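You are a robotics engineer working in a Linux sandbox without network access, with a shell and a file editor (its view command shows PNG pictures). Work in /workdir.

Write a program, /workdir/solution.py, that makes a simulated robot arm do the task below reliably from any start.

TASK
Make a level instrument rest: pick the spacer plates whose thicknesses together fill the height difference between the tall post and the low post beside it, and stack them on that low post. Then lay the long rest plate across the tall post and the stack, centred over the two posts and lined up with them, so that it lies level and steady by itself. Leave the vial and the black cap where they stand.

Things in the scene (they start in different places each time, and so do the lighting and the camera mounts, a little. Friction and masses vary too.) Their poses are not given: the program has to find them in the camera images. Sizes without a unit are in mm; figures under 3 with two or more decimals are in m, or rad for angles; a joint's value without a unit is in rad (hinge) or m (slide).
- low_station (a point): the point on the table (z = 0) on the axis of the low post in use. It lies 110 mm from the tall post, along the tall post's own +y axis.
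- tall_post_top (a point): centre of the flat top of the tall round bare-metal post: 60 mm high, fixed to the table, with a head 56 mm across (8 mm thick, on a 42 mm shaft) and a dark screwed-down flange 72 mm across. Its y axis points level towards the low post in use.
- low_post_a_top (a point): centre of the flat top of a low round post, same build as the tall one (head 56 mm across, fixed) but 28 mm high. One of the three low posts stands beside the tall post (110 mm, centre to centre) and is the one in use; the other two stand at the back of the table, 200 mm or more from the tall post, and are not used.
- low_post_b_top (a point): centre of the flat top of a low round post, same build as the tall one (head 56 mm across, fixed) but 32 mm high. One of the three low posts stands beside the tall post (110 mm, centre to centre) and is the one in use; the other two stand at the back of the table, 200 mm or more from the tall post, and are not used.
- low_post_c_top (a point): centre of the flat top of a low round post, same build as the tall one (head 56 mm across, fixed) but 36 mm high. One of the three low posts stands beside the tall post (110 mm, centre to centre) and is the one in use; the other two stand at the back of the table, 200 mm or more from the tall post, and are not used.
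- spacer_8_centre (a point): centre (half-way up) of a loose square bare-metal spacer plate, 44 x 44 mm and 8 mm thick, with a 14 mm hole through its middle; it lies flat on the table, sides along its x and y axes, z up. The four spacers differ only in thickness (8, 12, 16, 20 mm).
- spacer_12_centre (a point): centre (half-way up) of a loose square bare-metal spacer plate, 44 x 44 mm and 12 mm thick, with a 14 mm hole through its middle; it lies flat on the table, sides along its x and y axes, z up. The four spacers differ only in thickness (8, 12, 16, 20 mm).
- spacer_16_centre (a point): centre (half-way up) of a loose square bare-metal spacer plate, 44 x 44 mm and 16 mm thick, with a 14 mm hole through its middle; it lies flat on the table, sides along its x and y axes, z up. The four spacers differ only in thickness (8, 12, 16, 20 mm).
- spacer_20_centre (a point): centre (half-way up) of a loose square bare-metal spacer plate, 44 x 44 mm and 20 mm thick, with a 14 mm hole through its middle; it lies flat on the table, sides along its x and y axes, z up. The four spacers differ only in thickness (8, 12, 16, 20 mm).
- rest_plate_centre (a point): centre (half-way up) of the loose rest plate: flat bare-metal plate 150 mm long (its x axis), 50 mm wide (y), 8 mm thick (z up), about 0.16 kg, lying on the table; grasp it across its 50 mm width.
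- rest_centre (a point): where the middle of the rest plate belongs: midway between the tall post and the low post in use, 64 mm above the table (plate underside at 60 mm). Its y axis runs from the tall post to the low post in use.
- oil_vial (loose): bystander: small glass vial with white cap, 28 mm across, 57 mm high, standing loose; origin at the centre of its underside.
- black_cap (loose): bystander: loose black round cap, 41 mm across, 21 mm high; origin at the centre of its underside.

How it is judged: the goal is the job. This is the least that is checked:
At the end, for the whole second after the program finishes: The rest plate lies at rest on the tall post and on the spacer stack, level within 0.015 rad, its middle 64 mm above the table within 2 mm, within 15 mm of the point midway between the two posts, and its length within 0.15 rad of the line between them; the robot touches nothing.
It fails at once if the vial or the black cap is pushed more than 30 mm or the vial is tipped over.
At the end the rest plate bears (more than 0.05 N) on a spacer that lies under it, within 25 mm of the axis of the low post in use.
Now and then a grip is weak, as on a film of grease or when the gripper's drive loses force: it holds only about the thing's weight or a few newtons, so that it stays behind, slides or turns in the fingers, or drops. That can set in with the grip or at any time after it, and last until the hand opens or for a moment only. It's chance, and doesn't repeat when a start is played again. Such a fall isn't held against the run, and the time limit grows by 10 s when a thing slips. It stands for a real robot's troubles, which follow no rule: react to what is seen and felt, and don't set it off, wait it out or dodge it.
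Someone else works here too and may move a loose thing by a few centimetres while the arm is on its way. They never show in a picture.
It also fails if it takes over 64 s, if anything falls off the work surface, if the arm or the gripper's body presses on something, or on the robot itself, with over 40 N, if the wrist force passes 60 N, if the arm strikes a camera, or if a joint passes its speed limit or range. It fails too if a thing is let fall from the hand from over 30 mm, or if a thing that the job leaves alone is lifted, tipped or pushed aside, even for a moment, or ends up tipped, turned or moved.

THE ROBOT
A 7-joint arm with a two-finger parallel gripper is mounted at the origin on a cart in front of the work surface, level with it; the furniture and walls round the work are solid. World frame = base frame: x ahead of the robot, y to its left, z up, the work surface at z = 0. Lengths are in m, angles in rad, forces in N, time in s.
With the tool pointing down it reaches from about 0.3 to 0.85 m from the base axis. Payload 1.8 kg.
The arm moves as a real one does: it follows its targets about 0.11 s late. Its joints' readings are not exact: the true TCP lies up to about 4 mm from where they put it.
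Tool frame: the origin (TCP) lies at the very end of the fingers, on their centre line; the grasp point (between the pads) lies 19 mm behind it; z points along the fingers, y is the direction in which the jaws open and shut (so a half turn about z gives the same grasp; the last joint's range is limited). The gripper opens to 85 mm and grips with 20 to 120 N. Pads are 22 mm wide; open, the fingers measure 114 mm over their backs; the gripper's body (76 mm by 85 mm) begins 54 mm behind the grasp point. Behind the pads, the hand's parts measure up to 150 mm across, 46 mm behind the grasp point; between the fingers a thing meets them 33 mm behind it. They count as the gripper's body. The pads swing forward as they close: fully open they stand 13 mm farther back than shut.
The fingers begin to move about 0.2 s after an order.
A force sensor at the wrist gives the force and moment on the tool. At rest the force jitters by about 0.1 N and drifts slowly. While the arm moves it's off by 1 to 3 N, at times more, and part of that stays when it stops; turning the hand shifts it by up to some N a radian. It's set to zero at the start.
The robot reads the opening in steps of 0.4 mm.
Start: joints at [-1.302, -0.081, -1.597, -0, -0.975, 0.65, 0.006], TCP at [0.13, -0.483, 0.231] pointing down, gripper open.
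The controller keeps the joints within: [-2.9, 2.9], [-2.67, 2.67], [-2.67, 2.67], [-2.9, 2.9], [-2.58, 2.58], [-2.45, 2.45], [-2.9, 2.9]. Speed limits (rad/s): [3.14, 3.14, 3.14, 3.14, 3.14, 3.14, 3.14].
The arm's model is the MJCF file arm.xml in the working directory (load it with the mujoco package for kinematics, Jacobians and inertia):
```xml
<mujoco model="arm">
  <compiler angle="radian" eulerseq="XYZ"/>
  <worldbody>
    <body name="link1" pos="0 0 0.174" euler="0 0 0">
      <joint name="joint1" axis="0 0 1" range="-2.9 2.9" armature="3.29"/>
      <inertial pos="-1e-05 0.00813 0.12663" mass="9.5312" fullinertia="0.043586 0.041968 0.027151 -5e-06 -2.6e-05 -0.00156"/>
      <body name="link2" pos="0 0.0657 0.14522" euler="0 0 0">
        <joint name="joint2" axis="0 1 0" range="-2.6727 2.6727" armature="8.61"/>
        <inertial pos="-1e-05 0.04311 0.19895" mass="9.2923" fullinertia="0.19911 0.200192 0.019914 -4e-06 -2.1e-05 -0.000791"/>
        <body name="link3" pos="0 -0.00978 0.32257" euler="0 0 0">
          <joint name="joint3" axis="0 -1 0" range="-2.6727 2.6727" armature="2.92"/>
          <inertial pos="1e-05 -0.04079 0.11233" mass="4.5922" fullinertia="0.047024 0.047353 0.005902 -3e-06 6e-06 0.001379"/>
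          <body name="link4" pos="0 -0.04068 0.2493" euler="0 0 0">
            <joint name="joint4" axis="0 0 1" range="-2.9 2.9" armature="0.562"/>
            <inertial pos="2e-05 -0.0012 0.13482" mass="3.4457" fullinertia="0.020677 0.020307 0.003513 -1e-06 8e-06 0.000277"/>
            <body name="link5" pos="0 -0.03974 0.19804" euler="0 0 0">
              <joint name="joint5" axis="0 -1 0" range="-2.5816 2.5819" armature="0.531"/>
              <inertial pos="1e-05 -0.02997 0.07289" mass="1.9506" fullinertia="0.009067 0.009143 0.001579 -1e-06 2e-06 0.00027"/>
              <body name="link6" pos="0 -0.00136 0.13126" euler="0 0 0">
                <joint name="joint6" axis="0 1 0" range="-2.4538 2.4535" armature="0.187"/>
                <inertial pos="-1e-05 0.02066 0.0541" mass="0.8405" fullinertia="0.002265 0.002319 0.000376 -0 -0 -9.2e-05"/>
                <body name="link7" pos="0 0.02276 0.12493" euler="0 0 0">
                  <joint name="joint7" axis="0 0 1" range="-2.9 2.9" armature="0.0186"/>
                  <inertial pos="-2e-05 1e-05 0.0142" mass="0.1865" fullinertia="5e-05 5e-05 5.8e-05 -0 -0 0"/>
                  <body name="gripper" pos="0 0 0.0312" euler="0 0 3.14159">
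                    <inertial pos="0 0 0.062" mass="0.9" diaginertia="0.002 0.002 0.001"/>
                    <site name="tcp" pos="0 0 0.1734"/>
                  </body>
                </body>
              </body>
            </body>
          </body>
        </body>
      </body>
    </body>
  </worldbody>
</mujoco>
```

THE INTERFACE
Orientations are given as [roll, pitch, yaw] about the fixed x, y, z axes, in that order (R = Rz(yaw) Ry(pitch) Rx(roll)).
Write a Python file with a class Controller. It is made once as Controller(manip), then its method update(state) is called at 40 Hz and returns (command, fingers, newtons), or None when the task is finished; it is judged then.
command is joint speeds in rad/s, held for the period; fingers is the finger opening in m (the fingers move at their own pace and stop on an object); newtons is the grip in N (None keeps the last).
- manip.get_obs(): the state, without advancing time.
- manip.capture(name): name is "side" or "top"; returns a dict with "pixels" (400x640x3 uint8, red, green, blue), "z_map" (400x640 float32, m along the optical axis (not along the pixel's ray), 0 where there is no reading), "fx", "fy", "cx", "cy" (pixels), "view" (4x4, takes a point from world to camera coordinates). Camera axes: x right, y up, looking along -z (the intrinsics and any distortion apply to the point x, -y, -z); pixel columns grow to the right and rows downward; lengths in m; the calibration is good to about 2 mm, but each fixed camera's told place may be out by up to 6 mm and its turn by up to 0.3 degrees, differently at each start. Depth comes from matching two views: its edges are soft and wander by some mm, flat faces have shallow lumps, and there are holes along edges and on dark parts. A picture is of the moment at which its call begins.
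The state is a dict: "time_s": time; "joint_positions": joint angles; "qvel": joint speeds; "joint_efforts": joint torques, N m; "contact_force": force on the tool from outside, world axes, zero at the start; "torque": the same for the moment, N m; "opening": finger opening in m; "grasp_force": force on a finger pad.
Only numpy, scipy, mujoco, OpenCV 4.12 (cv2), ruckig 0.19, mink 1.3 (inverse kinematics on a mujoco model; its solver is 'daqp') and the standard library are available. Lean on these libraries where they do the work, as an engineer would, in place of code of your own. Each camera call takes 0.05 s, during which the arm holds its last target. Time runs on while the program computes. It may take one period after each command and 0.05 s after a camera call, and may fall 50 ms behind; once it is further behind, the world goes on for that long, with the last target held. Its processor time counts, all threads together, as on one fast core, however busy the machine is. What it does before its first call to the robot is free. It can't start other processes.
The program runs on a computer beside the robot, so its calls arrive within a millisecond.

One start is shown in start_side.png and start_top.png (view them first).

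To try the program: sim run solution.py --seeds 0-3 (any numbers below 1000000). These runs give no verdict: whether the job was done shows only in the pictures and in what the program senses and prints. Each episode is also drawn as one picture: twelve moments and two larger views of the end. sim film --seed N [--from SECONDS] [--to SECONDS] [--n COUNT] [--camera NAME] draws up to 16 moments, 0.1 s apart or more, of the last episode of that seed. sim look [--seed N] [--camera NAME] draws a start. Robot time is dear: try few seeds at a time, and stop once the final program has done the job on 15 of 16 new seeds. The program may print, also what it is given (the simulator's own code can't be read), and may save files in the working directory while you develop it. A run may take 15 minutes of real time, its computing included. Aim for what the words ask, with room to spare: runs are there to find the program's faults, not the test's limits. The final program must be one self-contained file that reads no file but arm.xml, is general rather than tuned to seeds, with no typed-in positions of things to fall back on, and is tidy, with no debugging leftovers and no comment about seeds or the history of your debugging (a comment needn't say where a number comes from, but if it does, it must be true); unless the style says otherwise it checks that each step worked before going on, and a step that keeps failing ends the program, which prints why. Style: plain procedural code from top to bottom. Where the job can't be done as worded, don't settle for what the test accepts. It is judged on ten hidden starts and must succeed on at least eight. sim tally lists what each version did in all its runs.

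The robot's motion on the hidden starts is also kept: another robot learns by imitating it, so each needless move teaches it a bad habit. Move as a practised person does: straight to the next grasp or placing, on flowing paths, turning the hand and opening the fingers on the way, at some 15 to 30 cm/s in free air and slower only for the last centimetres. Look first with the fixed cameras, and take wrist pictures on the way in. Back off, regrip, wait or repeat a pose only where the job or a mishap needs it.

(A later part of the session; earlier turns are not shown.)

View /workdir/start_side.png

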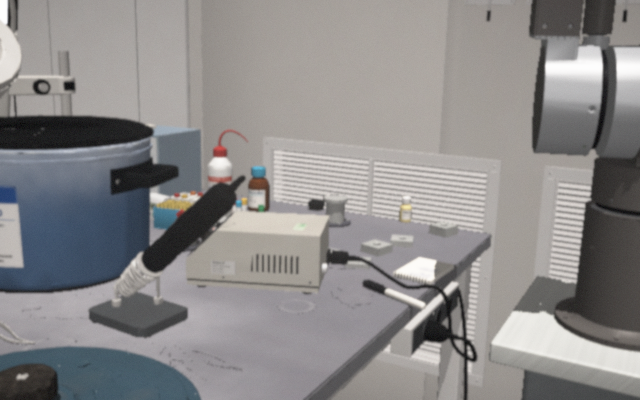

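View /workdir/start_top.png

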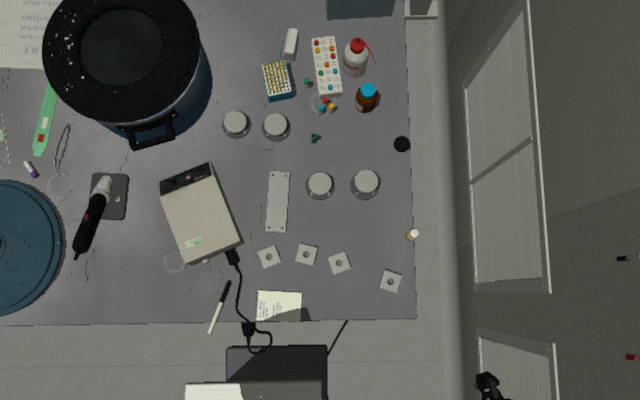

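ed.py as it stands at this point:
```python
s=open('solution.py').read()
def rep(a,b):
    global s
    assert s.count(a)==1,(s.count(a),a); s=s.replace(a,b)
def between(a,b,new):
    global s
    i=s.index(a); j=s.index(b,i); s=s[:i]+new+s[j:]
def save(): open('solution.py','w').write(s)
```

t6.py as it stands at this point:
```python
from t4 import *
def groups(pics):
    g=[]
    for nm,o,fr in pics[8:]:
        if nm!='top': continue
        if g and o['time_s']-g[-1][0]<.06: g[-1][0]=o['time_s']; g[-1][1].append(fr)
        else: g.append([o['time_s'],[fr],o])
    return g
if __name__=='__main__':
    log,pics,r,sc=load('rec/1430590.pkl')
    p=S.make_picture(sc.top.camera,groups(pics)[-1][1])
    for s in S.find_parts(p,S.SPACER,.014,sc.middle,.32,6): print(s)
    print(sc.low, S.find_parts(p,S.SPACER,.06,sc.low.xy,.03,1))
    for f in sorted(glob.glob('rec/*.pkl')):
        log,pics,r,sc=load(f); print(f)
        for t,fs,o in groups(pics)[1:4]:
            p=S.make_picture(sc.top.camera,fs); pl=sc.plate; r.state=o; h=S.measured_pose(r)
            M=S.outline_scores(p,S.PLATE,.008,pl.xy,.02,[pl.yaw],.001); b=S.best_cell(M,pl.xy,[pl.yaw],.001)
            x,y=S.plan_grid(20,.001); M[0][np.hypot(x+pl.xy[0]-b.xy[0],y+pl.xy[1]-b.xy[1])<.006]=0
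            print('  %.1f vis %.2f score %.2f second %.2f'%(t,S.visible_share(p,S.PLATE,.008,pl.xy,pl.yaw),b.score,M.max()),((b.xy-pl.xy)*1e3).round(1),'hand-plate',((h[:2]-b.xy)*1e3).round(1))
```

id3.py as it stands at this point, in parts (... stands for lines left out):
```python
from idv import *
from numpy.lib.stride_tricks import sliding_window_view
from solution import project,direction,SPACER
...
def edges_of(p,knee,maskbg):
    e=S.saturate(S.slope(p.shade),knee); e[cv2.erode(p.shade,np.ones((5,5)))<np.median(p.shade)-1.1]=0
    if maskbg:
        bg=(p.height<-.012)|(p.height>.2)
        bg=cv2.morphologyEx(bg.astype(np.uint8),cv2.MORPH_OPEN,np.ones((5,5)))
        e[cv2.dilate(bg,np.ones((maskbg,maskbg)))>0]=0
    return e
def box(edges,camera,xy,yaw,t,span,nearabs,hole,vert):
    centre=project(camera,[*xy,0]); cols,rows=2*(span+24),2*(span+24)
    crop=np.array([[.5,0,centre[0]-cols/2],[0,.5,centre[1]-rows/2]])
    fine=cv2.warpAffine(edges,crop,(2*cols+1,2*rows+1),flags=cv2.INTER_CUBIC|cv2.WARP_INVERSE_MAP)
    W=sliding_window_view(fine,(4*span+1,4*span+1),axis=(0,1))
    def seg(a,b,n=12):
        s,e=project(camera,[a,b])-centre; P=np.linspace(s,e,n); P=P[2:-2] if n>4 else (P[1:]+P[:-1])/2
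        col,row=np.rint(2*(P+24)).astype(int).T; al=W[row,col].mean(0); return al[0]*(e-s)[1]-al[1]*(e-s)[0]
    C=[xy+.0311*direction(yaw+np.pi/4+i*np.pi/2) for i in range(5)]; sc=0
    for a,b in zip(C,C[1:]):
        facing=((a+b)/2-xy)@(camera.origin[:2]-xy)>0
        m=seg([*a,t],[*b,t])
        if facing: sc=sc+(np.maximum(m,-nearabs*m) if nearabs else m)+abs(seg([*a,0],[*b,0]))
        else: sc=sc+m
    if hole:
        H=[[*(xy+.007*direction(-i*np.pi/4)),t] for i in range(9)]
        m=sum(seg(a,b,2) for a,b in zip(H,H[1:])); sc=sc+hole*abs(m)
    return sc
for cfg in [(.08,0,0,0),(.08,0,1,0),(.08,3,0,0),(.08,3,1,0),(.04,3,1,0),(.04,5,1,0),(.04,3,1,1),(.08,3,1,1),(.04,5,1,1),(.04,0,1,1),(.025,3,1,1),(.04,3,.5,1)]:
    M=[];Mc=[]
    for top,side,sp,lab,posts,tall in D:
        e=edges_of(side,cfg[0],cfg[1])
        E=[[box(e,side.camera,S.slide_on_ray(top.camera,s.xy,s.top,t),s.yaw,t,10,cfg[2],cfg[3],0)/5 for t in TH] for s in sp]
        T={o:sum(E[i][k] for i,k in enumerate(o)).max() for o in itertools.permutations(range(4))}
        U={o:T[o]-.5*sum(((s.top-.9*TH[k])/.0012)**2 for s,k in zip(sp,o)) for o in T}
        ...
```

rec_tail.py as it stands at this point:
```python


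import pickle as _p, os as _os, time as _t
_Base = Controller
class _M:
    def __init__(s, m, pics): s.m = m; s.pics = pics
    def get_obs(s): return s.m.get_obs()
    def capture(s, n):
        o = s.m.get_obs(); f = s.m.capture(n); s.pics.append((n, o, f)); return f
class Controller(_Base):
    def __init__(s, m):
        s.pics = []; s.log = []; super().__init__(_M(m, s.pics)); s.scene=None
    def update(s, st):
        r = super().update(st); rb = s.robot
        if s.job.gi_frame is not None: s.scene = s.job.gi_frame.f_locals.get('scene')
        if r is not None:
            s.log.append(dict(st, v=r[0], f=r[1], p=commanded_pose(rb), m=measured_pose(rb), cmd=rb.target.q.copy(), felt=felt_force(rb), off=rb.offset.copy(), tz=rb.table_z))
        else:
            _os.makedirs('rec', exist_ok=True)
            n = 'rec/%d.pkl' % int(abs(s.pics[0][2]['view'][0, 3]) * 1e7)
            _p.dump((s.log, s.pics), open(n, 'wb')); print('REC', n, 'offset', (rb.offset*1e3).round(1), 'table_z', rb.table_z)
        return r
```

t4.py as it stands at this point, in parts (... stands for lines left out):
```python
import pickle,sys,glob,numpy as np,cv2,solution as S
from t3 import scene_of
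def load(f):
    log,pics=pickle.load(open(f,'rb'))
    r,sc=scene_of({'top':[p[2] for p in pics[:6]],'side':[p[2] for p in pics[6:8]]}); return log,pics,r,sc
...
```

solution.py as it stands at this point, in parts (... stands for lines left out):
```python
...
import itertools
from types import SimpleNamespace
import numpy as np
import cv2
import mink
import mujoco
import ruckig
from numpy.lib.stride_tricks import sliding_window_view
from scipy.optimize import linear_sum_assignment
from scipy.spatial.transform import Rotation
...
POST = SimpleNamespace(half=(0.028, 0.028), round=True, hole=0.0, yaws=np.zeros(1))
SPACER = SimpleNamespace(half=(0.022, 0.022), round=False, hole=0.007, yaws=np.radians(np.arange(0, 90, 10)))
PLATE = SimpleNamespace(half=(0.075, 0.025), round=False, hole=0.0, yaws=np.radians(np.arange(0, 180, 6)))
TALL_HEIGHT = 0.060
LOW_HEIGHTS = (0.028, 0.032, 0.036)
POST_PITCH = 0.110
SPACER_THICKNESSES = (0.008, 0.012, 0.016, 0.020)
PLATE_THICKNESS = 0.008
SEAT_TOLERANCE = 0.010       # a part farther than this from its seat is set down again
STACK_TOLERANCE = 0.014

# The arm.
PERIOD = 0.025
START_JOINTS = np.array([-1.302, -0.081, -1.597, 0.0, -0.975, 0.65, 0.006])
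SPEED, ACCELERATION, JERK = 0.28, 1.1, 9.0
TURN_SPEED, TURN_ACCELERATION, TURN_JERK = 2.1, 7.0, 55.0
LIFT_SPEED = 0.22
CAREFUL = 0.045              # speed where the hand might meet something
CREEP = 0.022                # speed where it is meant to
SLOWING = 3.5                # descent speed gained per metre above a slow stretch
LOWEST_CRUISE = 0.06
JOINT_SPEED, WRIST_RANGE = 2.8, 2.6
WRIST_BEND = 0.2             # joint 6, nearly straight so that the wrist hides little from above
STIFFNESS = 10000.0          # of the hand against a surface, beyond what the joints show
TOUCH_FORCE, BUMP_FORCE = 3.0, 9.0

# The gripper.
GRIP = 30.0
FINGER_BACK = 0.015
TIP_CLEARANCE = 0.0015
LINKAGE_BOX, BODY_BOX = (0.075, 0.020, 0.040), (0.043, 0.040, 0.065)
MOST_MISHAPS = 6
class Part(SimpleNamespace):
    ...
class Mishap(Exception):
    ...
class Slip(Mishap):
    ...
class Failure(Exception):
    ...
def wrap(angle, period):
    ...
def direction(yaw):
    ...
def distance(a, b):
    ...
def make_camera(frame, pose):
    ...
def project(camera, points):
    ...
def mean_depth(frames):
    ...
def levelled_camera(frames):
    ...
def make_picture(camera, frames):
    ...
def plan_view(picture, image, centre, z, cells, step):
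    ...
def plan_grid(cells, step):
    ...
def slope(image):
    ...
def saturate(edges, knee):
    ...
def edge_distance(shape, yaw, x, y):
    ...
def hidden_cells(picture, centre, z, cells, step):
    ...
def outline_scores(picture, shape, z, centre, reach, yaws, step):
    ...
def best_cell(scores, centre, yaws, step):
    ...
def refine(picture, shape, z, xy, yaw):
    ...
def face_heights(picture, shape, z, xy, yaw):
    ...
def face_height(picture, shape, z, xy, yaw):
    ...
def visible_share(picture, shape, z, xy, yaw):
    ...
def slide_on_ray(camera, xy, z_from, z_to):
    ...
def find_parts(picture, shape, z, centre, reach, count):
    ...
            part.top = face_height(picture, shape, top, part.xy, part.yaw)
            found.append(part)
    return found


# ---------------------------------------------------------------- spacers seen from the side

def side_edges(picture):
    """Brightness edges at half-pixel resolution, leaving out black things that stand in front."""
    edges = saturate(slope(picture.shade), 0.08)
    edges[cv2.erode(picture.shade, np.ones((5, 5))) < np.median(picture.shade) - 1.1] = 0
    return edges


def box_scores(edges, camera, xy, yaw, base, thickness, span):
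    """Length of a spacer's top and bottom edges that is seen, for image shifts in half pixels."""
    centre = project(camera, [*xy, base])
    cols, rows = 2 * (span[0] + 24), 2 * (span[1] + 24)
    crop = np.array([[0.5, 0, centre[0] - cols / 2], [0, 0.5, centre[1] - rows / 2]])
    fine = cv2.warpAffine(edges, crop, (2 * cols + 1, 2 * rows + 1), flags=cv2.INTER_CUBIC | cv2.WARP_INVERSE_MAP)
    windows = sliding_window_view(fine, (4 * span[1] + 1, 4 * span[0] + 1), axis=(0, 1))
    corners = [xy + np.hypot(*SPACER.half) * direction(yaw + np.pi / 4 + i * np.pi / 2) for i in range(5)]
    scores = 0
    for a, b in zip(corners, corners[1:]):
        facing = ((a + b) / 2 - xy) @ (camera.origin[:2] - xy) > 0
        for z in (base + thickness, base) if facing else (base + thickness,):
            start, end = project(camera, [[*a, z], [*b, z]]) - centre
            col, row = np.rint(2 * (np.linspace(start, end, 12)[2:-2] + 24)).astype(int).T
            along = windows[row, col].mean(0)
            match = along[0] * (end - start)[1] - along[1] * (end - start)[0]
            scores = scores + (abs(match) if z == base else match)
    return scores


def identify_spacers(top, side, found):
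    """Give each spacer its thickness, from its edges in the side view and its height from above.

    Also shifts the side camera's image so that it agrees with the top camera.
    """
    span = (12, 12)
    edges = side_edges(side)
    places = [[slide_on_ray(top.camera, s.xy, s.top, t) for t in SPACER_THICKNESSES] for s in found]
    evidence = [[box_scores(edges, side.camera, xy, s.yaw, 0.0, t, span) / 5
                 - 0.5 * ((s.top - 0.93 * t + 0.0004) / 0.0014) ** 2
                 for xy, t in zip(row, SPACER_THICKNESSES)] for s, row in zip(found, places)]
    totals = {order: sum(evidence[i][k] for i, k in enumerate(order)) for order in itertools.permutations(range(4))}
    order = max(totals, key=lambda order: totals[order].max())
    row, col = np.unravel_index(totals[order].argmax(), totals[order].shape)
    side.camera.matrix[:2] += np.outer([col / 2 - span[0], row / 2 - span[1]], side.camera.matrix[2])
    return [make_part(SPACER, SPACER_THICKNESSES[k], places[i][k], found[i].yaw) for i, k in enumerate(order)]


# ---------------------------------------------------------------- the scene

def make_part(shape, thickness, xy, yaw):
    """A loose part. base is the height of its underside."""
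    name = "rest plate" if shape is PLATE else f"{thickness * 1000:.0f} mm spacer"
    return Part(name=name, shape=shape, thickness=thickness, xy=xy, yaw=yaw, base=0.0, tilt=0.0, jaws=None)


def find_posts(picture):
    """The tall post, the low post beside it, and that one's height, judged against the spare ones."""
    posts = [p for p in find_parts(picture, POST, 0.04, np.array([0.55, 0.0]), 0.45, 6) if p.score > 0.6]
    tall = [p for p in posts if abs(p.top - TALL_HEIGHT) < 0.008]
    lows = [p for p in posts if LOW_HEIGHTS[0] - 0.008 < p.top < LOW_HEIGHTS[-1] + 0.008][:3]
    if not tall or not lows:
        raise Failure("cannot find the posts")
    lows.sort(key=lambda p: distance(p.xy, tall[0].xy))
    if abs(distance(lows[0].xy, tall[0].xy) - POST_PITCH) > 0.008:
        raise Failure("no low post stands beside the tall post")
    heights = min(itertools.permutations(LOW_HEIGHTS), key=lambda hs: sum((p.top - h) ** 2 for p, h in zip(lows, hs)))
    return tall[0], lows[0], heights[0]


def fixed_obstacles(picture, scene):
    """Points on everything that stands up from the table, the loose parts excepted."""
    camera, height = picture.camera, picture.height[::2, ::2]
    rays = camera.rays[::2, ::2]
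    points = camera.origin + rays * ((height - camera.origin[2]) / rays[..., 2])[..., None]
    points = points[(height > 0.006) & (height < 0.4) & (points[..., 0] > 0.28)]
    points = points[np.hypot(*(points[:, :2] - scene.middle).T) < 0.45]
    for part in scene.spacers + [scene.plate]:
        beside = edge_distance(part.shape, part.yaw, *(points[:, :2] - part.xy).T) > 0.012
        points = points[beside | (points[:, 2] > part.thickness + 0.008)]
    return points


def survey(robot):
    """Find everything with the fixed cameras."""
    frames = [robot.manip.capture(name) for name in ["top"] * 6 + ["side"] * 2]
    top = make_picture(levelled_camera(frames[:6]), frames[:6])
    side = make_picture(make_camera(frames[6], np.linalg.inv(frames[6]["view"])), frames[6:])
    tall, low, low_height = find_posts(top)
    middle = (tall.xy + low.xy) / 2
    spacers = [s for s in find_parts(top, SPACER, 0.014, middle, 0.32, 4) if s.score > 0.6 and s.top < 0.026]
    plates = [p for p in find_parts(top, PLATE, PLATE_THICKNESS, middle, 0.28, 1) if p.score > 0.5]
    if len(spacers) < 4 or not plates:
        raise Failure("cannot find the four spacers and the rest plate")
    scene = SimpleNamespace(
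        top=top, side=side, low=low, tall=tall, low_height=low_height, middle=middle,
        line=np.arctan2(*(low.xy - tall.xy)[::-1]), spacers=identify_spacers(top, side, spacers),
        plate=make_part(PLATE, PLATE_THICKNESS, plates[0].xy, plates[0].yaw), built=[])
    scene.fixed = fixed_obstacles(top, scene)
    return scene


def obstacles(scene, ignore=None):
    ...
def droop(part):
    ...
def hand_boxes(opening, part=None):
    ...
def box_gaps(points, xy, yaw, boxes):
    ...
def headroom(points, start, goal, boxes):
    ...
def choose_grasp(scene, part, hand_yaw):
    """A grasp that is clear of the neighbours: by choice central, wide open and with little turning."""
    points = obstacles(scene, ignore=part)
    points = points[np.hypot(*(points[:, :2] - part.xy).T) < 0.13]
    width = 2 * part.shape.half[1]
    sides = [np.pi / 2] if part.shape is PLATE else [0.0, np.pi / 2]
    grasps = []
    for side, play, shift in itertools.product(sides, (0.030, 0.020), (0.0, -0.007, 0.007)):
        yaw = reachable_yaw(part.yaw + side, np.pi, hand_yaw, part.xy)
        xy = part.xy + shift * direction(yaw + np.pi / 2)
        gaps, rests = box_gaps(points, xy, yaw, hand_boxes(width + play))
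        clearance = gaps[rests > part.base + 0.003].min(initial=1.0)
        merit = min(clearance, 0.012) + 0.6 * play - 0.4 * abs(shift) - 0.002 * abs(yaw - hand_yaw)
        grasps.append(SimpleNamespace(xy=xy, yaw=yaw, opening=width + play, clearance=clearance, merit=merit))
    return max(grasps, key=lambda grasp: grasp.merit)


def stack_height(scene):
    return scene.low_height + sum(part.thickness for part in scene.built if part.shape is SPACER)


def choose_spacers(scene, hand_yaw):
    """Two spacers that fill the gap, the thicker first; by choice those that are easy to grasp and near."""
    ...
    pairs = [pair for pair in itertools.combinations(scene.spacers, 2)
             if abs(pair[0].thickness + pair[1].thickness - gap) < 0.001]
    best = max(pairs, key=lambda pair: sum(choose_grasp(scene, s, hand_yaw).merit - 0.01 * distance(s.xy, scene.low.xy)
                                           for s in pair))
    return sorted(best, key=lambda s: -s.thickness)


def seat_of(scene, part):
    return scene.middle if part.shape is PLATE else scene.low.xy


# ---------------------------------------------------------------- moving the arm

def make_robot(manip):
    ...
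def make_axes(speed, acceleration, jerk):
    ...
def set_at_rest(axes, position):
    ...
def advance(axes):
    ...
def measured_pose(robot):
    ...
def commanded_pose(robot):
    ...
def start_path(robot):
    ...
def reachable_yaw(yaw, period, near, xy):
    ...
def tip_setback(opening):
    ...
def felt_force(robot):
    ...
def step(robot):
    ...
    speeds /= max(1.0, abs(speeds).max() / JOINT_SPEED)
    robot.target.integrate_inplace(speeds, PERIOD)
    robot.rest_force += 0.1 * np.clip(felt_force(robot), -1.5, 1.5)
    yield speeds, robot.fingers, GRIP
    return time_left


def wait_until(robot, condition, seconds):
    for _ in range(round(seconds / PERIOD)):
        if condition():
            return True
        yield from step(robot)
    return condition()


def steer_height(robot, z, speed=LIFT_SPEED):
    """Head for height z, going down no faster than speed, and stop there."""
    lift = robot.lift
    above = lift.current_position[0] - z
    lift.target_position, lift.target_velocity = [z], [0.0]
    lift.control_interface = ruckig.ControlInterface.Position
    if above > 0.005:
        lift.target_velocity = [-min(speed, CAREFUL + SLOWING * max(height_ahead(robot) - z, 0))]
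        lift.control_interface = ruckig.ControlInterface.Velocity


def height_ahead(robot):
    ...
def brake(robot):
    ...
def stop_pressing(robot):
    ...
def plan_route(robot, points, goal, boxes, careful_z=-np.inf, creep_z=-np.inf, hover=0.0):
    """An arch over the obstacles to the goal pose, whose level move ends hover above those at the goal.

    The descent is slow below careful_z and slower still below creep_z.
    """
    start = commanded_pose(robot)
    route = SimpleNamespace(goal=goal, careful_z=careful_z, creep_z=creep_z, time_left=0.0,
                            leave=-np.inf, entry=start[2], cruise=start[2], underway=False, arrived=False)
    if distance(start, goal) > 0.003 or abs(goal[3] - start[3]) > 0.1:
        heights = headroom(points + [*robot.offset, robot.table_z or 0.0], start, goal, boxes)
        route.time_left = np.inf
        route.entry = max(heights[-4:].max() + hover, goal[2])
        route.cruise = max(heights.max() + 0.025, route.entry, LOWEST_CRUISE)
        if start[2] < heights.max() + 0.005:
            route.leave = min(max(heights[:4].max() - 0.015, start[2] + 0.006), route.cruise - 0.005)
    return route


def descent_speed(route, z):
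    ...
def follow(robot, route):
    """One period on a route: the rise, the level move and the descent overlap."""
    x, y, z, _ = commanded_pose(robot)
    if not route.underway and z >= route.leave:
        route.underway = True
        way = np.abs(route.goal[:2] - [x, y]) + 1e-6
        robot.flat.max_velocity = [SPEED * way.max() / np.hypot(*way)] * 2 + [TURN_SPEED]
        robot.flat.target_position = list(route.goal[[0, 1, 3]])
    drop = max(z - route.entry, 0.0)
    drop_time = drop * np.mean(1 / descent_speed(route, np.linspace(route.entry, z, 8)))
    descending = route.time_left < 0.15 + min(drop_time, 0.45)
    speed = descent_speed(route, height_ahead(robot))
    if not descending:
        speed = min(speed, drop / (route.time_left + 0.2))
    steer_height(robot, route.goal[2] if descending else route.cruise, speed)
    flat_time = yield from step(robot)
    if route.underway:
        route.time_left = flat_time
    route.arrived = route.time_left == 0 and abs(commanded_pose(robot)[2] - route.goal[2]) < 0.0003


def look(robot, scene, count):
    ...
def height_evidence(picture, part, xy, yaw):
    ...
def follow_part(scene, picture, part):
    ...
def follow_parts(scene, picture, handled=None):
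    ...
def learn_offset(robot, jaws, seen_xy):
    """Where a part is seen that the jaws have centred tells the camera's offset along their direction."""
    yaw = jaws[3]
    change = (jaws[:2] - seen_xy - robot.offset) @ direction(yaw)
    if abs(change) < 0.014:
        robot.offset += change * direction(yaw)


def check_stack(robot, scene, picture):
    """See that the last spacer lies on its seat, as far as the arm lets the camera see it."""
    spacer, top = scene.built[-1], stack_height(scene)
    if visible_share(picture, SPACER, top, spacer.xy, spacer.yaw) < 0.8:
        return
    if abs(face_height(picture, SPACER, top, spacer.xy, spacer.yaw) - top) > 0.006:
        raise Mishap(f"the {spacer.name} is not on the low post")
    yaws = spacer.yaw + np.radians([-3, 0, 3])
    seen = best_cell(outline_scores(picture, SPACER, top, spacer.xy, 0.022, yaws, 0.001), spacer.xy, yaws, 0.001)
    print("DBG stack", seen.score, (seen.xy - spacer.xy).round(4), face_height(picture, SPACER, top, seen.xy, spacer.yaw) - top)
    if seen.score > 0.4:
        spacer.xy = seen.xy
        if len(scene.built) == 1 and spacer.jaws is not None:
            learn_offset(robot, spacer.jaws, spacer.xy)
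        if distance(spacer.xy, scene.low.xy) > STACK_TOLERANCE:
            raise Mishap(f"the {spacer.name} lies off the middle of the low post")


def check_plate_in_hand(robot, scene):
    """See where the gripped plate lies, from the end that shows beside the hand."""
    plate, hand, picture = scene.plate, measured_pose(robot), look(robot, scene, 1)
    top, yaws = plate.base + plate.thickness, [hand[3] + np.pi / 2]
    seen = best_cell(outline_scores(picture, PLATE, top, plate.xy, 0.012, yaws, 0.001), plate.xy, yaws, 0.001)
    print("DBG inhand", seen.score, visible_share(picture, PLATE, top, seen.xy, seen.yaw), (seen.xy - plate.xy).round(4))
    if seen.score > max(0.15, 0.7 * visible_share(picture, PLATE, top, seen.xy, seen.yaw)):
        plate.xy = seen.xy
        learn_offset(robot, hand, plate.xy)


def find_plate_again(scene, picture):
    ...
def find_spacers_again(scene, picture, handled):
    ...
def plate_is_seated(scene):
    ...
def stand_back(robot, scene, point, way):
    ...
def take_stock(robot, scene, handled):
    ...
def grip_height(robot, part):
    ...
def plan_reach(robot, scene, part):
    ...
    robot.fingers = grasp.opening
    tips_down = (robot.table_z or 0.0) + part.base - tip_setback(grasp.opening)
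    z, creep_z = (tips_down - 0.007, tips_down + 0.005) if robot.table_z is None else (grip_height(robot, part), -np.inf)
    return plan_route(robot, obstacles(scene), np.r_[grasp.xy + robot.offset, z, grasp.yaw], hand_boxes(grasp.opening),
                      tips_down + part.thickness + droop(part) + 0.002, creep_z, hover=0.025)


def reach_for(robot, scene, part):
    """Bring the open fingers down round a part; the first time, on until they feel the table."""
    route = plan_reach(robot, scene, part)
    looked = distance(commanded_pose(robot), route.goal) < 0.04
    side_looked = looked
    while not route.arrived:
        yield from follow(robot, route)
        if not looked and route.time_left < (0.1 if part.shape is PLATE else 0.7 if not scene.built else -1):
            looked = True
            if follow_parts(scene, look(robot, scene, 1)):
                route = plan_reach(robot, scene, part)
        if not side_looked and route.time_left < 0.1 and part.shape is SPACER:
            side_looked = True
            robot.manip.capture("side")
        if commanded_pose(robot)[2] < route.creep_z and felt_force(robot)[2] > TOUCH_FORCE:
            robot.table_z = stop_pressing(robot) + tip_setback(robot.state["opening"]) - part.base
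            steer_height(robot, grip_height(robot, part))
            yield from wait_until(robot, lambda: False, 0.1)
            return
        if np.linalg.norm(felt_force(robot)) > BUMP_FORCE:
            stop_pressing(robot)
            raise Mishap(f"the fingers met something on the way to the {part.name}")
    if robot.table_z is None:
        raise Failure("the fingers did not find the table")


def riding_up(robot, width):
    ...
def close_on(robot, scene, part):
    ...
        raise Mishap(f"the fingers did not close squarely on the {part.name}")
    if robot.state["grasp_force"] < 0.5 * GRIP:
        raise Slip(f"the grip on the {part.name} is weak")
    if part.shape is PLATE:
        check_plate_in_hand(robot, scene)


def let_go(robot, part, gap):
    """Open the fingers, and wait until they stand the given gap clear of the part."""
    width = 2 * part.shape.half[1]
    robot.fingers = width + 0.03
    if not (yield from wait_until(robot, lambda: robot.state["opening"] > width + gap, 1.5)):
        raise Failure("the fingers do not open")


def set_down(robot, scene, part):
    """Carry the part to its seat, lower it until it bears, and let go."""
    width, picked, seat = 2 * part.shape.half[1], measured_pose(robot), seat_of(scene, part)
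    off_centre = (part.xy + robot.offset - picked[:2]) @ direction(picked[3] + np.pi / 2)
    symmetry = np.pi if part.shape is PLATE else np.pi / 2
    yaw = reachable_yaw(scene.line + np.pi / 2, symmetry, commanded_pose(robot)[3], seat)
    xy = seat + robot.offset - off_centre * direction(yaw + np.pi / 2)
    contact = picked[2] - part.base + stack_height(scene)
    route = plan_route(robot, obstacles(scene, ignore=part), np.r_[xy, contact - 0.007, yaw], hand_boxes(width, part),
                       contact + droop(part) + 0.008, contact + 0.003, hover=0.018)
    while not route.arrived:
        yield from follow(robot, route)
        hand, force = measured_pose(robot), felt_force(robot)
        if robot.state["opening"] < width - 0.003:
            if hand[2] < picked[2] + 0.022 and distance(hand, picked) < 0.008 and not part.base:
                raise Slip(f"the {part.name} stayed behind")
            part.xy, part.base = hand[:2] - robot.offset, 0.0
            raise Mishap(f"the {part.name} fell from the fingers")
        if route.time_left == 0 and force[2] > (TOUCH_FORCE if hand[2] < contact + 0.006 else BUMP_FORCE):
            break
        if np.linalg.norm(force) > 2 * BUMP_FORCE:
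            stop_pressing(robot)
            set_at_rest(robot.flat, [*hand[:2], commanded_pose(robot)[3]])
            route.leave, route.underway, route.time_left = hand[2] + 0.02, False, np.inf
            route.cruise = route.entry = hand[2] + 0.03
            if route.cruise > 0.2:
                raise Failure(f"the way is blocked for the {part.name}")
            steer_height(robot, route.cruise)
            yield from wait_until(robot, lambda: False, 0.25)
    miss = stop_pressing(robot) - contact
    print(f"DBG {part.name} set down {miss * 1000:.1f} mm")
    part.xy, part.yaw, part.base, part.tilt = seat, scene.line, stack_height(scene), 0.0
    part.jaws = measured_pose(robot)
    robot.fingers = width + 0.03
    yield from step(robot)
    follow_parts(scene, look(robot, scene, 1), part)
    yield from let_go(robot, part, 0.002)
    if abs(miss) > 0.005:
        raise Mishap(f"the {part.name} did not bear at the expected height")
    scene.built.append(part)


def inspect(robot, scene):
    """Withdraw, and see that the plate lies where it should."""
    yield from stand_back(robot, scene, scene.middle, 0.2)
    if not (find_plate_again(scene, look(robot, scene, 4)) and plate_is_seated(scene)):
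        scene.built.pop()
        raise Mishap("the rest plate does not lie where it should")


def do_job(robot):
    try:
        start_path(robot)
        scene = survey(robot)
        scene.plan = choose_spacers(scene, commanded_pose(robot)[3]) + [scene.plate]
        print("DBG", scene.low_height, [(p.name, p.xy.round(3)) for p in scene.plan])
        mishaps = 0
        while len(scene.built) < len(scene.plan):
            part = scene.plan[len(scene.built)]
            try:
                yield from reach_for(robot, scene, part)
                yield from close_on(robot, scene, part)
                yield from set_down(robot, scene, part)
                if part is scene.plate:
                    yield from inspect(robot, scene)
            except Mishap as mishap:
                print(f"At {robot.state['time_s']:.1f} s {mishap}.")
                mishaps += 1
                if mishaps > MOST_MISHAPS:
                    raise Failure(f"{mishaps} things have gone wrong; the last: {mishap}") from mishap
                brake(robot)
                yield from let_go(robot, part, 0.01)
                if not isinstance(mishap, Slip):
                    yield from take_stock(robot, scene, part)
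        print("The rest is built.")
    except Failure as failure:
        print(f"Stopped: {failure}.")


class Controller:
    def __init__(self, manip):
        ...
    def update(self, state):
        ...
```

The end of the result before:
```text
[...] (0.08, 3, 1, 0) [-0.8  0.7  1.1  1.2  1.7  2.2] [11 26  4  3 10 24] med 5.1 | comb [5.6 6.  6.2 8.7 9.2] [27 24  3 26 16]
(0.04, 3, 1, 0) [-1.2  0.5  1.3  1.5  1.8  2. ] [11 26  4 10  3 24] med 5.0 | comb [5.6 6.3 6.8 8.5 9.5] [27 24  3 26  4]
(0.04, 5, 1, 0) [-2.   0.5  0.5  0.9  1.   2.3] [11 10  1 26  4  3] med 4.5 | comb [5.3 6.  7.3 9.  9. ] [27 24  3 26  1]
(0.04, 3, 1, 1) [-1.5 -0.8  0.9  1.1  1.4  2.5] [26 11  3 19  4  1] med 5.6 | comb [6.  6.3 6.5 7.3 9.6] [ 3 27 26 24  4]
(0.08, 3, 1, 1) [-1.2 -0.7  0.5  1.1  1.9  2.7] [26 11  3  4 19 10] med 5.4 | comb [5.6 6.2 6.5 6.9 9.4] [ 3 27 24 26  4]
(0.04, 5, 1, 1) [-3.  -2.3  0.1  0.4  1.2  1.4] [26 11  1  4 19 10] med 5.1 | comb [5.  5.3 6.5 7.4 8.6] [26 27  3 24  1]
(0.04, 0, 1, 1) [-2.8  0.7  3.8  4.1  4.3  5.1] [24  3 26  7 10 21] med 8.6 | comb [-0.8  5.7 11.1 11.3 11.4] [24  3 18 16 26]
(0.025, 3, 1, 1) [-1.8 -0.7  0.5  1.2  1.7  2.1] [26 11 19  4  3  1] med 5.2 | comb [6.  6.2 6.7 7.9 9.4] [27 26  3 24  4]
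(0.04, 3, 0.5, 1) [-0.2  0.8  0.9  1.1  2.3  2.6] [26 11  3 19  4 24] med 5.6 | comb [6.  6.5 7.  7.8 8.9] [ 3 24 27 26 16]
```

```bash
cd /workdir; python - <<'E'
s=open('id3.py').read()
s=s.replace("e[cv2.erode(p.shade,np.ones((5,5)))<np.median(p.shade)-1.1]=0","un=cv2.erode(p.shade,np.ones((5,5)))<np.median(p.shade)-1.1")
s=s.replace("e[cv2.dilate(bg,np.ones((maskbg,maskbg)))>0]=0\n    return e","un|=cv2.dilate(bg,np.ones((maskbg,maskbg)))>0\n    e[un]=0\n    return np.dstack([e,un.astype(np.float32)])")
s=s.replace("return al[0]*(e-s)[1]-al[1]*(e-s)[0]","ex.append(vert*al[2]*np.hypot(*(e-s))); return al[0]*(e-s)[1]-al[1]*(e-s)[0]")
s=s.replace("    def seg(","    ex=[]\n    def seg(").replace("    return sc\n","    return sc+sum(ex)\n")
s=s.replace("cfg[3],0)","cfg[3],cfg[4])")
i=s.index("for cfg in"); j=s.index("\n",i)
s=s[:i]+"for cfg in [(k,m,na,h,v) for k in(.05,) for m in (1,3,5) for na in (.5,1) for h in (0,1) for v in (.3,.5)]:"+s[j:]
open('id3.py','w').write(s)
E
python id3.py
```

```text
(0.05, 1, 0.5, 0, 0.3) [-1.6  0.9  2.9  3.8  4.1  4.3] [24  3 11 21  4 26] med 7.5 | comb [ 3.8  6.   9.8  9.9 10.4] [24  3 16 18 27]
(0.05, 1, 0.5, 0, 0.5) [-2.2  0.9  3.8  3.9  4.6  5. ] [24  3 21 11 16  7] med 6.9 | comb [ 3.6  6.   9.8 10.4 10.9] [24  3 18 16 23]
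(0.05, 1, 0.5, 1, 0.3) [-0.6  0.5  3.   3.2  3.6  4.4] [24  3 26 11 19 16] med 7.7 | comb [ 4.6  5.5  9.1  9.9 11. ] [24  3 16 18 26]
(0.05, 1, 0.5, 1, 0.5) [-1.6  0.5  3.7  3.7  3.9  4. ] [24  3 26 16 11 19] med 8.1 | comb [ 4.5  5.5  9.2 10.1 11.1] [24  3 16 18 19]
(0.05, 1, 1, 0, 0.3) [-0.5  0.9  1.3  2.8  2.9  3.7] [24  3 11  7 26  4] med 7.5 | comb [ 4.4  6.   9.7 10.9 11. ] [24  3 27 26 23]
(0.05, 1, 1, 0, 0.5) [-1.2  0.9  1.9  2.3  3.7  3.8] [24  3  7 11 26 21] med 6.9 | comb [ 4.2  6.  10.6 10.8 10.9] [24  3 27 19 23]
(0.05, 1, 1, 1, 0.3) [0.5 0.7 1.5 1.8 3.2 3.6] [ 3 24 11 26  7 19] med 7.7 | comb [ 5.1  5.5  9.8 10.7 11. ] [24  3 26 27 18]
(0.05, 1, 1, 1, 0.5) [-0.3  0.5  1.8  2.3  2.4  4. ] [24  3  7 11 26 19] med 8.5 | comb [ 5.   5.5 10.4 11.1 11.2] [24  3 26 19 18]
(0.05, 3, 0.5, 0, 0.3) [0.2 1.3 1.6 2.1 2.7 3.5] [24 11  3  4 26  1] med 6.0 | comb [5.  6.6 7.3 9.8 9.9] [24  3 27 16 18]
(0.05, 3, 0.5, 0, 0.5) [-0.4  1.8  1.8  2.5  3.3  3.8] [24 11  3  4 26  1] med 5.9 | comb [ 4.6  6.2  7.8  9.8 10.4] [24  3 27 18 16]
(0.05, 3, 0.5, 1, 0.3) [0.9 1.2 1.3 1.4 2.5 2.7] [ 3 26 24 11 19  4] med 6.2 | comb [5.5 5.9 8.1 9.1 9.2] [24  3 27 16 26]
(0.05, 3, 0.5, 1, 0.5) [0.2 1.  2.  2.  3.  3. ] [24  3 11 26 16  4] med 6.4 | comb [ 4.9  6.   8.8  9.2 10. ] [24  3 27 16 26]
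(0.05, 3, 1, 0, 0.3) [-0.3  1.3  1.6  1.6  1.8  2.1] [11 26 24  3  4 10] med 5.8 | comb [ 5.6  6.6  6.6  9.3 10.1] [24 27  3 26  4]
(0.05, 3, 1, 0, 0.5) [0.1 0.9 1.6 1.8 1.9 2.2] [11 24  7  3 26  4] med 5.9 | comb [ 5.3  6.1  7.2 10.  10.4] [24  3 27 26  4]
(0.05, 3, 1, 1, 0.3) [-0.2 -0.1  0.9  1.8  2.5  2.7] [11 26  3  4 19 24] med 6.1 | comb [ 5.9  6.1  7.4  7.9 10.1] [ 3 24 27 26  4]
(0.05, 3, 1, 1, 0.5) [0.4 0.8 1.  1.2 1.6 2.1] [11 26  3  7 24  4] med 6.3 | comb [ 5.5  5.9  8.2  8.8 10.4] [24  3 27 26  4]
(0.05, 5, 0.5, 0, 0.3) [0.4 0.7 1.7 1.7 2.5 3.1] [11 24  4  1 26  3] med 5.1 | comb [4.6 6.6 8.1 9.8 9.8] [24 27  3 18 16]
(0.05, 5, 0.5, 0, 0.5) [-0.5  0.8  2.   2.   2.6  3.4] [24 11  4  1 26 16] med 5.0 | comb [ 4.2  6.8  7.7  9.7 10.1] [24 27  3 18 16]
(0.05, 5, 0.5, 1, 0.3) [-0.7  0.2  1.9  1.9  2.   2.1] [26 11  1  3  4 24] med 5.5 | comb [5.5 6.9 7.  7.4 9.1] [24  3 27 26 16]
(0.05, 5, 0.5, 1, 0.5) [-0.1  0.6  1.   2.4  2.4  2.5] [26 24 11  3  1  4] med 6.0 | comb [4.8 6.9 7.6 7.9 9.2] [24  3 27 26 16]
(0.05, 5, 1, 0, 0.3) [-1.2  1.1  1.2  1.4  1.5  2.1] [11 26  1 10  4 24] med 4.8 | comb [5.3 5.9 8.1 9.1 9.7] [24 27  3 26  1]
(0.05, 5, 1, 0, 0.5) [-0.8  0.9  1.3  1.4  1.5  1.8] [11 24 26  7  1  4] med 5.2 | comb [ 4.9  6.2  7.6  9.3 10. ] [24 27  3 26  1]
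(0.05, 5, 1, 1, 0.3) [-1.9 -1.5  1.2  1.4  1.9  2.6] [26 11  4  1  3 19] med 5.5 | comb [6.1 6.1 6.3 6.9 9.5] [26 24 27  3  4]
(0.05, 5, 1, 1, 0.5) [-1.3 -0.6  0.4  1.7  1.9  1.9] [26 11  7  4  1 24] med 5.8 | comb [ 5.4  6.7  6.9  6.9 10. ] [24 26  3 27  4]
```

```bash
cd /workdir; python - <<'E'
from ed import *
between("def side_edges","# ---------------------------------------------------------------- the scene",'''def side_edges(picture):
    """Brightness edges, with a third channel marking black things in front and whatever is beyond the table."""
    beyond = ((picture.height < -0.012) | (picture.height > 0.2)).astype(np.uint8)
    unknown = cv2.morphologyEx(beyond, cv2.MORPH_OPEN, np.ones((5, 5))) > 0
    unknown |= cv2.erode(picture.shade, np.ones((5, 5))) < np.median(picture.shade) - 1.1
    edges = saturate(slope(picture.shade), 0.05)
    edges[unknown] = 0
    return np.dstack([edges, unknown.astype(np.float32)])


def shifted_edges(edges, pixel):
    """For each half pixel near the given one, the edges under every shift that the camera's error allows."""
    cells = 2 * (SIDE_SHIFT + SIDE_PATCH)
    crop = np.array([[0.5, 0, pixel[0] - cells / 2], [0, 0.5, pixel[1] - cells / 2]])
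    fine = cv2.warpAffine(edges, crop, (2 * cells + 1,) * 2, flags=cv2.INTER_CUBIC | cv2.WARP_INVERSE_MAP)
    return sliding_window_view(fine, (4 * SIDE_SHIFT + 1,) * 2, axis=(0, 1))


def line_score(shifted, start, end, samples):
    """Pixels of a line that are seen as an edge (signed), and pixels of it that cannot be judged."""
    col, row = np.rint(2 * (start + np.outer(samples, end - start) + SIDE_PATCH)).astype(int).T
    along, way = shifted[row, col].mean(0), end - start
    return np.array([along[0] * way[1] - along[1] * way[0], along[2] * np.hypot(*way)])


def box_scores(edges, camera, xy, yaw, thickness):
    """How much of the edges of a spacer of the given thickness is seen, for each shift of the image."""
    centre = project(camera, [*xy, 0.0])
    shifted = shifted_edges(edges, centre)
    corners = xy + np.hypot(*SPACER.half) * direction(yaw + np.pi / 4 + np.arange(5) * np.pi / 2).T
    scores = 0
    for a, b in zip(corners, corners[1:]):
        near = ((a + b) / 2 - xy) @ (camera.origin[:2] - xy) > 0
        for z in (thickness, 0.0) if near else (thickness,):
            ends = project(camera, [[*a, z], [*b, z]]) - centre
            seen, unknown = line_score(shifted, *ends, np.linspace(0.18, 0.82, 8))
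            scores = scores + (abs(seen) if near else seen) + 0.35 * unknown
    rim = xy + SPACER.hole * direction(np.arange(9) * np.pi / 4).T
    rim = project(camera, np.c_[rim, np.full(9, thickness)]) - centre
    seen, unknown = sum(line_score(shifted, a, b, [0.5]) for a, b in zip(rim, rim[1:]))
    return scores + abs(seen) + 0.35 * unknown


def identify_spacers(top, side, found):
    """Give each spacer its thickness, from its edges in the side view and its height from above.

    The soft depth makes a spacer read about a tenth too thin, and is too rough to decide alone.
    """
    edges = side_edges(side)
    places = [[slide_on_ray(top.camera, s.xy, s.top, t) for t in SPACER_THICKNESSES] for s in found]
    evidence = [[box_scores(edges, side.camera, xy, s.yaw, t) / 5 - 0.5 * ((s.top - 0.9 * t) / DEPTH_ERROR) ** 2
                 for xy, t in zip(row, SPACER_THICKNESSES)] for s, row in zip(found, places)]
    order = max(itertools.permutations(range(4)),
                key=lambda order: sum(evidence[i][k] for i, k in enumerate(order)).max())
    return [make_part(SPACER, SPACER_THICKNESSES[k], places[i][k], found[i].yaw) for i, k in enumerate(order)]


''')
rep("# The arm.\n","""# The cameras.
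DEPTH_ERROR = 0.0012         # of a small face's height, from above
SIDE_SHIFT = 11              # pixels by which the two cameras may disagree
SIDE_PATCH = 24              # pixels within which a spacer lies of its centre

# The arm.
""")
rep('''"""The tall post, the low post beside it, and that one's height, judged against the spare ones."""''','''"""The tall post, the low post beside it, and the odds of each height for that one, given the spare ones."""''')
between("    heights = min(itertools.perm","def fixed_obstacles",'''    odds = dict.fromkeys(LOW_HEIGHTS, 0.0)
    for heights in itertools.permutations(LOW_HEIGHTS):
        misfit = sum((post.top + 0.001 - height) ** 2 for post, height in zip(lows, heights))
        odds[heights[0]] += np.exp(-0.5 * misfit / DEPTH_ERROR ** 2)
    return tall[0], lows[0], odds


''')
rep("tall, low, low_height = find_posts(top)","tall, low, low_odds = find_posts(top)")
rep("top=top, side=side, low=low, tall=tall, low_height=low_height, middle=middle,","top=top, low=low, tall=tall, low_odds=low_odds, middle=middle,")
between("def stack_height","def seat_of",'''def low_height(scene):
    return max(scene.low_odds, key=scene.low_odds.get)


def stack_height(scene):
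    return low_height(scene) + sum(part.thickness for part in scene.built if part.shape is SPACER)


def partner(scene, spacer, post_height):
    """The other spacer that brings this one up to the tall post's height, if there is one."""
    rest = TALL_HEIGHT - post_height - spacer.thickness
    return next((s for s in scene.spacers if s is not spacer and abs(s.thickness - rest) < 0.001), None)


def plan_job(scene, hand_yaw):
    """The parts in their order. The thicker spacer goes first, and by choice suits any likely post height."""
    def merit(pair):
        suits = sum(odds for height, odds in scene.low_odds.items() if partner(scene, pair[0], height))
        ease = sum(choose_grasp(scene, s, hand_yaw).merit - 0.01 * distance(s.xy, scene.low.xy) for s in pair)
        return suits / sum(scene.low_odds.values()) + ease

    pairs = [(s, partner(scene, s, low_height(scene))) for s in scene.spacers]
    return [*max(((a, b) for a, b in pairs if b and a.thickness > b.thickness), key=merit), scene.plate]


def weigh_post_height(scene, felt):
    """Settle the low post's height by where the first spacer met it, and with that the second spacer."""
    for height in LOW_HEIGHTS:
        scene.low_odds[height] *= np.exp(-0.5 * ((felt - height) / 0.001) ** 2) + 0.002
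    scene.plan[1] = partner(scene, scene.plan[0], low_height(scene))
    if scene.plan[1] is None:
        raise Failure(f"the low post is {low_height(scene) * 1000:.0f} mm high, which the first spacer does not suit")


''')
rep("scene.plan = choose_spacers(scene, commanded_pose(robot)[3]) + [scene.plate]","scene.plan = plan_job(scene, commanded_pose(robot)[3])")
rep('print("DBG", scene.low_height,','print("DBG", low_height(scene), np.log(list(scene.low_odds.values())).round(1),')
rep("(0.030, 0.020)","(0.034, 0.027, 0.020)")
rep("merit = min(clearance, 0.012) + 0.6 * play - 0.4 * abs(shift)","merit = min(clearance, play / 2) + 0.1 * min(clearance, 0.03) - 0.4 * abs(shift)")
rep("underway=False, arrived=False)","underway=False, descending=False,\n                            arrived=False)")
rep("    descending = route.time_left < 0.15 + min(drop_time, 0.45)\n","    route.descending |= route.time_left < 0.15 + min(drop_time, 0.45)\n")
rep("    if not descending:","    if not route.descending:")
rep("if descending else route.cruise","if route.descending else route.cruise")
between("def check_stack","def check_plate_in_hand",'''def check_stack(robot, scene, picture):
    """See that the spacer last set down lies on its seat, once the arm lets the camera see it."""
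    spacer, top = scene.built[-1], stack_height(scene)
    if spacer.jaws is None or visible_share(picture, SPACER, top, spacer.xy, spacer.yaw) < 0.7:
        return
    yaws = spacer.yaw + np.radians([-3, 0, 3])
    seen = best_cell(outline_scores(picture, SPACER, top, spacer.xy, 0.022, yaws, 0.001), spacer.xy, yaws, 0.001)
    print("DBG stack", seen.score, (seen.xy - spacer.xy).round(4), face_height(picture, SPACER, top, seen.xy, spacer.yaw) - top)
    if seen.score > 0.55:
        if len(scene.built) == 1:
            learn_offset(robot, spacer.jaws, seen.xy)
        spacer.xy, spacer.jaws = seen.xy, None
        if distance(spacer.xy, scene.low.xy) > STACK_TOLERANCE:
            raise Mishap(f"the {spacer.name} lies off the middle of the low post")
    elif face_height(picture, SPACER, top, spacer.xy, spacer.yaw) < top - 0.008:
        raise Mishap(f"the {spacer.name} is not on the low post")


''')
rep("if abs(change) < 0.014:","if abs(change) < 0.018:")
between("def reach_for","def let_go",'''def glance(robot, scene, part, route):
    """A look on the way in; returns the route, mended if a part has moved or the camera's offset is learnt."""
    picture, offset = look(robot, scene, 1), robot.offset.copy()
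    if scene.built:
        check_stack(robot, scene, picture)
    if follow_parts(scene, picture):
        return plan_reach(robot, scene, part)
    route.goal[:2] += robot.offset - offset
    robot.flat.target_position = list(route.goal[[0, 1, 3]])
    return route


def reach_for(robot, scene, part):
    """Bring the open fingers down round a part; the first time, on until they feel the table."""
    route = plan_reach(robot, scene, part)
    # The first spacer is seen until shortly before the hand arrives; the stack and the plate only then.
    glance_time = 0.1 if scene.built else 0.7
    glanced = distance(commanded_pose(robot), route.goal) < 0.04
    while not route.arrived:
        yield from follow(robot, route)
        if commanded_pose(robot)[2] < route.creep_z and felt_force(robot)[2] > TOUCH_FORCE:
            robot.table_z = stop_pressing(robot) + tip_setback(robot.state["opening"]) - part.base
            steer_height(robot, grip_height(robot, part))
            yield from carry_on(robot, 0.1)
            return
        if np.linalg.norm(felt_force(robot)) > BUMP_FORCE:
            stop_pressing(robot)
            raise Mishap(f"the hand met something on the way to the {part.name}")
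        if not glanced and route.time_left < glance_time:
            glanced, route = True, glance(robot, scene, part, route)
    if robot.table_z is None:
        raise Failure("the fingers did not find the table")


def close_on(robot, scene, part):
    """Grip the part, and check by the opening and the force that it is held."""
    width, wide = 2 * part.shape.half[1], robot.state["opening"]
    robot.fingers = width - 0.012
    yield from step(robot)
    if scene.built and scene.built[-1].jaws is not None:
        check_stack(robot, scene, look(robot, scene, 2))
    for _ in range(round(0.7 / PERIOD)):
        if width + 0.004 < robot.state["opening"] < wide - 0.004 and felt_force(robot)[2] > BUMP_FORCE:
            set_at_rest(robot.lift, [measured_pose(robot)[2] + 0.008])
            raise Mishap(f"a closing finger came down on something at the {part.name}")
        gripping = robot.state["grasp_force"] > 0.7 * GRIP
        yield from step(robot)
        if gripping:
            break
    if abs(robot.state["opening"] - width) > 0.003:
        raise Mishap(f"the fingers did not close squarely on the {part.name}")
    if robot.state["grasp_force"] < 0.5 * GRIP:
        raise Slip(f"the grip on the {part.name} is weak")
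    if part.shape is PLATE:
        check_plate_in_hand(robot, scene)


''')
between("def wait_until","def steer_height",'''def carry_on(robot, seconds):
    for _ in range(round(seconds / PERIOD)):
        yield from step(robot)


''')
between("def let_go","def inspect",'''def let_go(robot, part, gap):
    """Open the fingers, and wait until they stand the given gap clear of the part."""
    width = 2 * part.shape.half[1]
    robot.fingers = width + 0.034
    for _ in range(round(1.5 / PERIOD)):
        yield from step(robot)
        if robot.state["opening"] > width + gap:
            return
    raise Failure("the fingers do not open")


def rise_from_obstacle(robot, route):
    """The carried part has met something: stop, rise, and go on higher."""
    hand = measured_pose(robot)
    set_at_rest(robot.flat, [*hand[:2], commanded_pose(robot)[3]])
    stop_pressing(robot)
    route.cruise = route.entry = hand[2] + 0.03
    if route.cruise > 0.2:
        raise Failure("the way to the posts is blocked")
    route.underway, route.descending, route.time_left = False, False, np.inf
    steer_height(robot, route.cruise)
    yield from carry_on(robot, 0.4)


def set_down(robot, scene, part):
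    """Carry the part to its seat, lower it until it bears, and let go."""
    width, picked, seat = 2 * part.shape.half[1], measured_pose(robot), seat_of(scene, part)
    off_centre = (part.xy + robot.offset - picked[:2]) @ direction(picked[3] + np.pi / 2)
    symmetry = np.pi if part.shape is PLATE else np.pi / 2
    yaw = reachable_yaw(scene.line + np.pi / 2, symmetry, commanded_pose(robot)[3], seat)
    xy = seat + robot.offset - off_centre * direction(yaw + np.pi / 2)
    above_underside = picked[2] - part.base + SAG
    contact = above_underside + stack_height(scene)
    route = plan_route(robot, obstacles(scene, ignore=part), np.r_[xy, contact - 0.008, yaw], hand_boxes(width, part),
                       contact + droop(part) + 0.007, contact + 0.002, hover=0.018)
    while not route.arrived:
        yield from follow(robot, route)
        hand, force = measured_pose(robot), felt_force(robot)
        if robot.state["opening"] < width - 0.003:
            if hand[2] < picked[2] + 0.022 and distance(hand, picked) < 0.008 and not part.base:
                raise Slip(f"the {part.name} stayed behind")
            part.xy, part.base = hand[:2] - robot.offset, 0.0
            raise Mishap(f"the {part.name} fell from the fingers")
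        over_seat = route.time_left == 0 and hand[2] < contact + droop(part) + 0.025
        if over_seat and force[2] > (TOUCH_FORCE if hand[2] < contact + 0.006 else BUMP_FORCE):
            break
        if np.linalg.norm(force) > 2 * BUMP_FORCE:
            yield from rise_from_obstacle(robot, route)
    felt = stop_pressing(robot) - above_underside
    part.jaws = measured_pose(robot)
    robot.fingers = width + 0.034
    yield from step(robot)
    follow_parts(scene, look(robot, scene, 1), part)
    yield from let_go(robot, part, 0.002)
    if not scene.built:
        weigh_post_height(scene, felt)
    part.xy, part.yaw, part.base, part.tilt = seat, scene.line, stack_height(scene), 0.0
    print(f"DBG {part.name} set down {(felt - part.base) * 1000:.1f} mm")
    if abs(felt - part.base) > 0.006:
        raise Mishap(f"the {part.name} did not bear at the expected height")
    scene.built.append(part)


''')
rep("TOUCH_FORCE, BUMP","SAG = 0.0013                 # by which the hand is lower than its joints say, at the posts\nTOUCH_FORCE, BUMP")
between("def inspect","def do_job",'''def plate_slope(scene, picture):
    """Slope of the seated plate, from how much each post has grown; the depth's fixed lumps cancel."""
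    tops = []
    for post, height in ((scene.tall, TALL_HEIGHT), (scene.low, low_height(scene))):
        xy = post.xy + 0.05 * (scene.middle - post.xy)
        grown = plan_view(picture, picture.height - scene.top.height, xy, (height + TALL_HEIGHT) / 2, 5, 0.002)
        tops.append(height + np.median(grown))
    print("DBG level", (tops[0] - tops[1]) / POST_PITCH, tops)
    return (tops[0] - tops[1]) / POST_PITCH


def inspect(robot, scene):
    """Withdraw, and see that the plate lies where it should."""
    yield from stand_back(robot, scene, scene.middle, 0.2)
    picture = look(robot, scene, 4)
    if not (find_plate_again(scene, picture) and plate_is_seated(scene)):
        scene.built.pop()
        raise Mishap("the rest plate does not lie where it should")
    if abs(plate_slope(scene, picture)) > 0.025:
        raise Failure("the rest plate does not look level")


''')
save()
r=open('rec_tail.py').read()
r=r.replace("s.pics.append((n, o, f))","s.pics.append((n, o, f))").replace("_p.dump((s.log, s.pics), open(n, 'wb'))","_p.dump((s.log, [(a, b, dict(f, z_map=(np.clip(f['z_map'],0,3)*2e4).astype(np.uint16))) for a, b, f in s.pics[:46]]), open(n, 'wb'))")
open('rec_tail.py','w').write(r)
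t=open('t4.py').read().replace("    r,sc=scene_of","    for p in pics:\n        if p[2]['z_map'].dtype==np.uint16: p[2]['z_map']=p[2]['z_map'].astype(np.float32)/2e4\n    r,sc=scene_of",1)
open('t4.py','w').write(t)
E
cat > t9.py <<'E'
from t6 import *
import time
D=pickle.load(open('lab.pk','rb'))
for n,(top,side,sp,lab,posts,tall) in enumerate(D):
    t=time.time(); got=[p.thickness for p in S.identify_spacers(top,side,sp)]; t=time.time()-t
    o=np.log(list(S.find_posts(top)[2].values())); o=np.sort(o)
    print(n,got==lab,'%.2f post margin %.1f'%(t,o[2]-o[1]),end=' | ')
print()
for f in sorted(glob.glob('rec/*.pkl')):
    log,pics,r,sc=load(f); S.plate_slope(sc,S.make_picture(sc.top.camera,groups(pics)[-1][1]))
E
python t9.py
```

```text
0 True 0.03 post margin 10.6 | 1 True 0.02 post margin 6.6 | 2 True 0.03 post margin 9.0 | 3 True 0.03 post margin 6.0 | 4 True 0.03 post margin 6.3 | 5 True 0.03 post margin 6.7 | 6 True 0.03 post margin 1.2 | 7 True 0.02 post margin 4.3 | 8 True 0.03 post margin 14.4 | 9 True 0.03 post margin 13.1 | 10 True 0.03 post margin 5.4 | 11 True 0.02 post margin 9.9 | 12 True 0.03 post margin 5.9 | 13 True 0.03 post margin 10.3 | 14 True 0.02 post margin 6.4 | 15 True 0.03 post margin 11.4 | 16 True 0.02 post margin 12.0 | 17 True 0.03 post margin 13.9 | 18 True 0.02 post margin 6.7 | 19 True 0.03 post margin 14.2 | 20 True 0.02 post margin 11.2 | 21 True 0.02 post margin 6.3 | 22 True 0.02 post margin 15.3 | 23 True 0.02 post margin 11.1 | 24 True 0.03 post margin 2.0 | 25 True 0.03 post margin 7.1 | 26 True 0.02 post margin 12.5 | 27 True 0.03 post margin 11.4 | 28 True 0.02 post margin 7.2 | 
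DBG level -0.010409206 [np.float32(0.066990435), np.float32(0.06813545)]
DBG level 0.008992038 [np.float32(0.06840286), np.float32(0.06741373)]
DBG level -0.009490618 [np.float32(0.06737939), np.float32(0.06842336)]
DBG level -0.0044752927 [np.float32(0.06783272), np.float32(0.068325005)]
DBG level 0.1309513 [np.float32(0.05992652), np.float32(0.045521878)]
DBG level -0.007819723 [np.float32(0.06767544), np.float32(0.06853561)]
DBG level -0.008959459 [np.float32(0.06728419), np.float32(0.06826973)]
DBG level -0.014757704 [np.float32(0.06731145), np.float32(0.0689348)]
DBG level -0.013360855 [np.float32(0.06731371), np.float32(0.0687834)]
```

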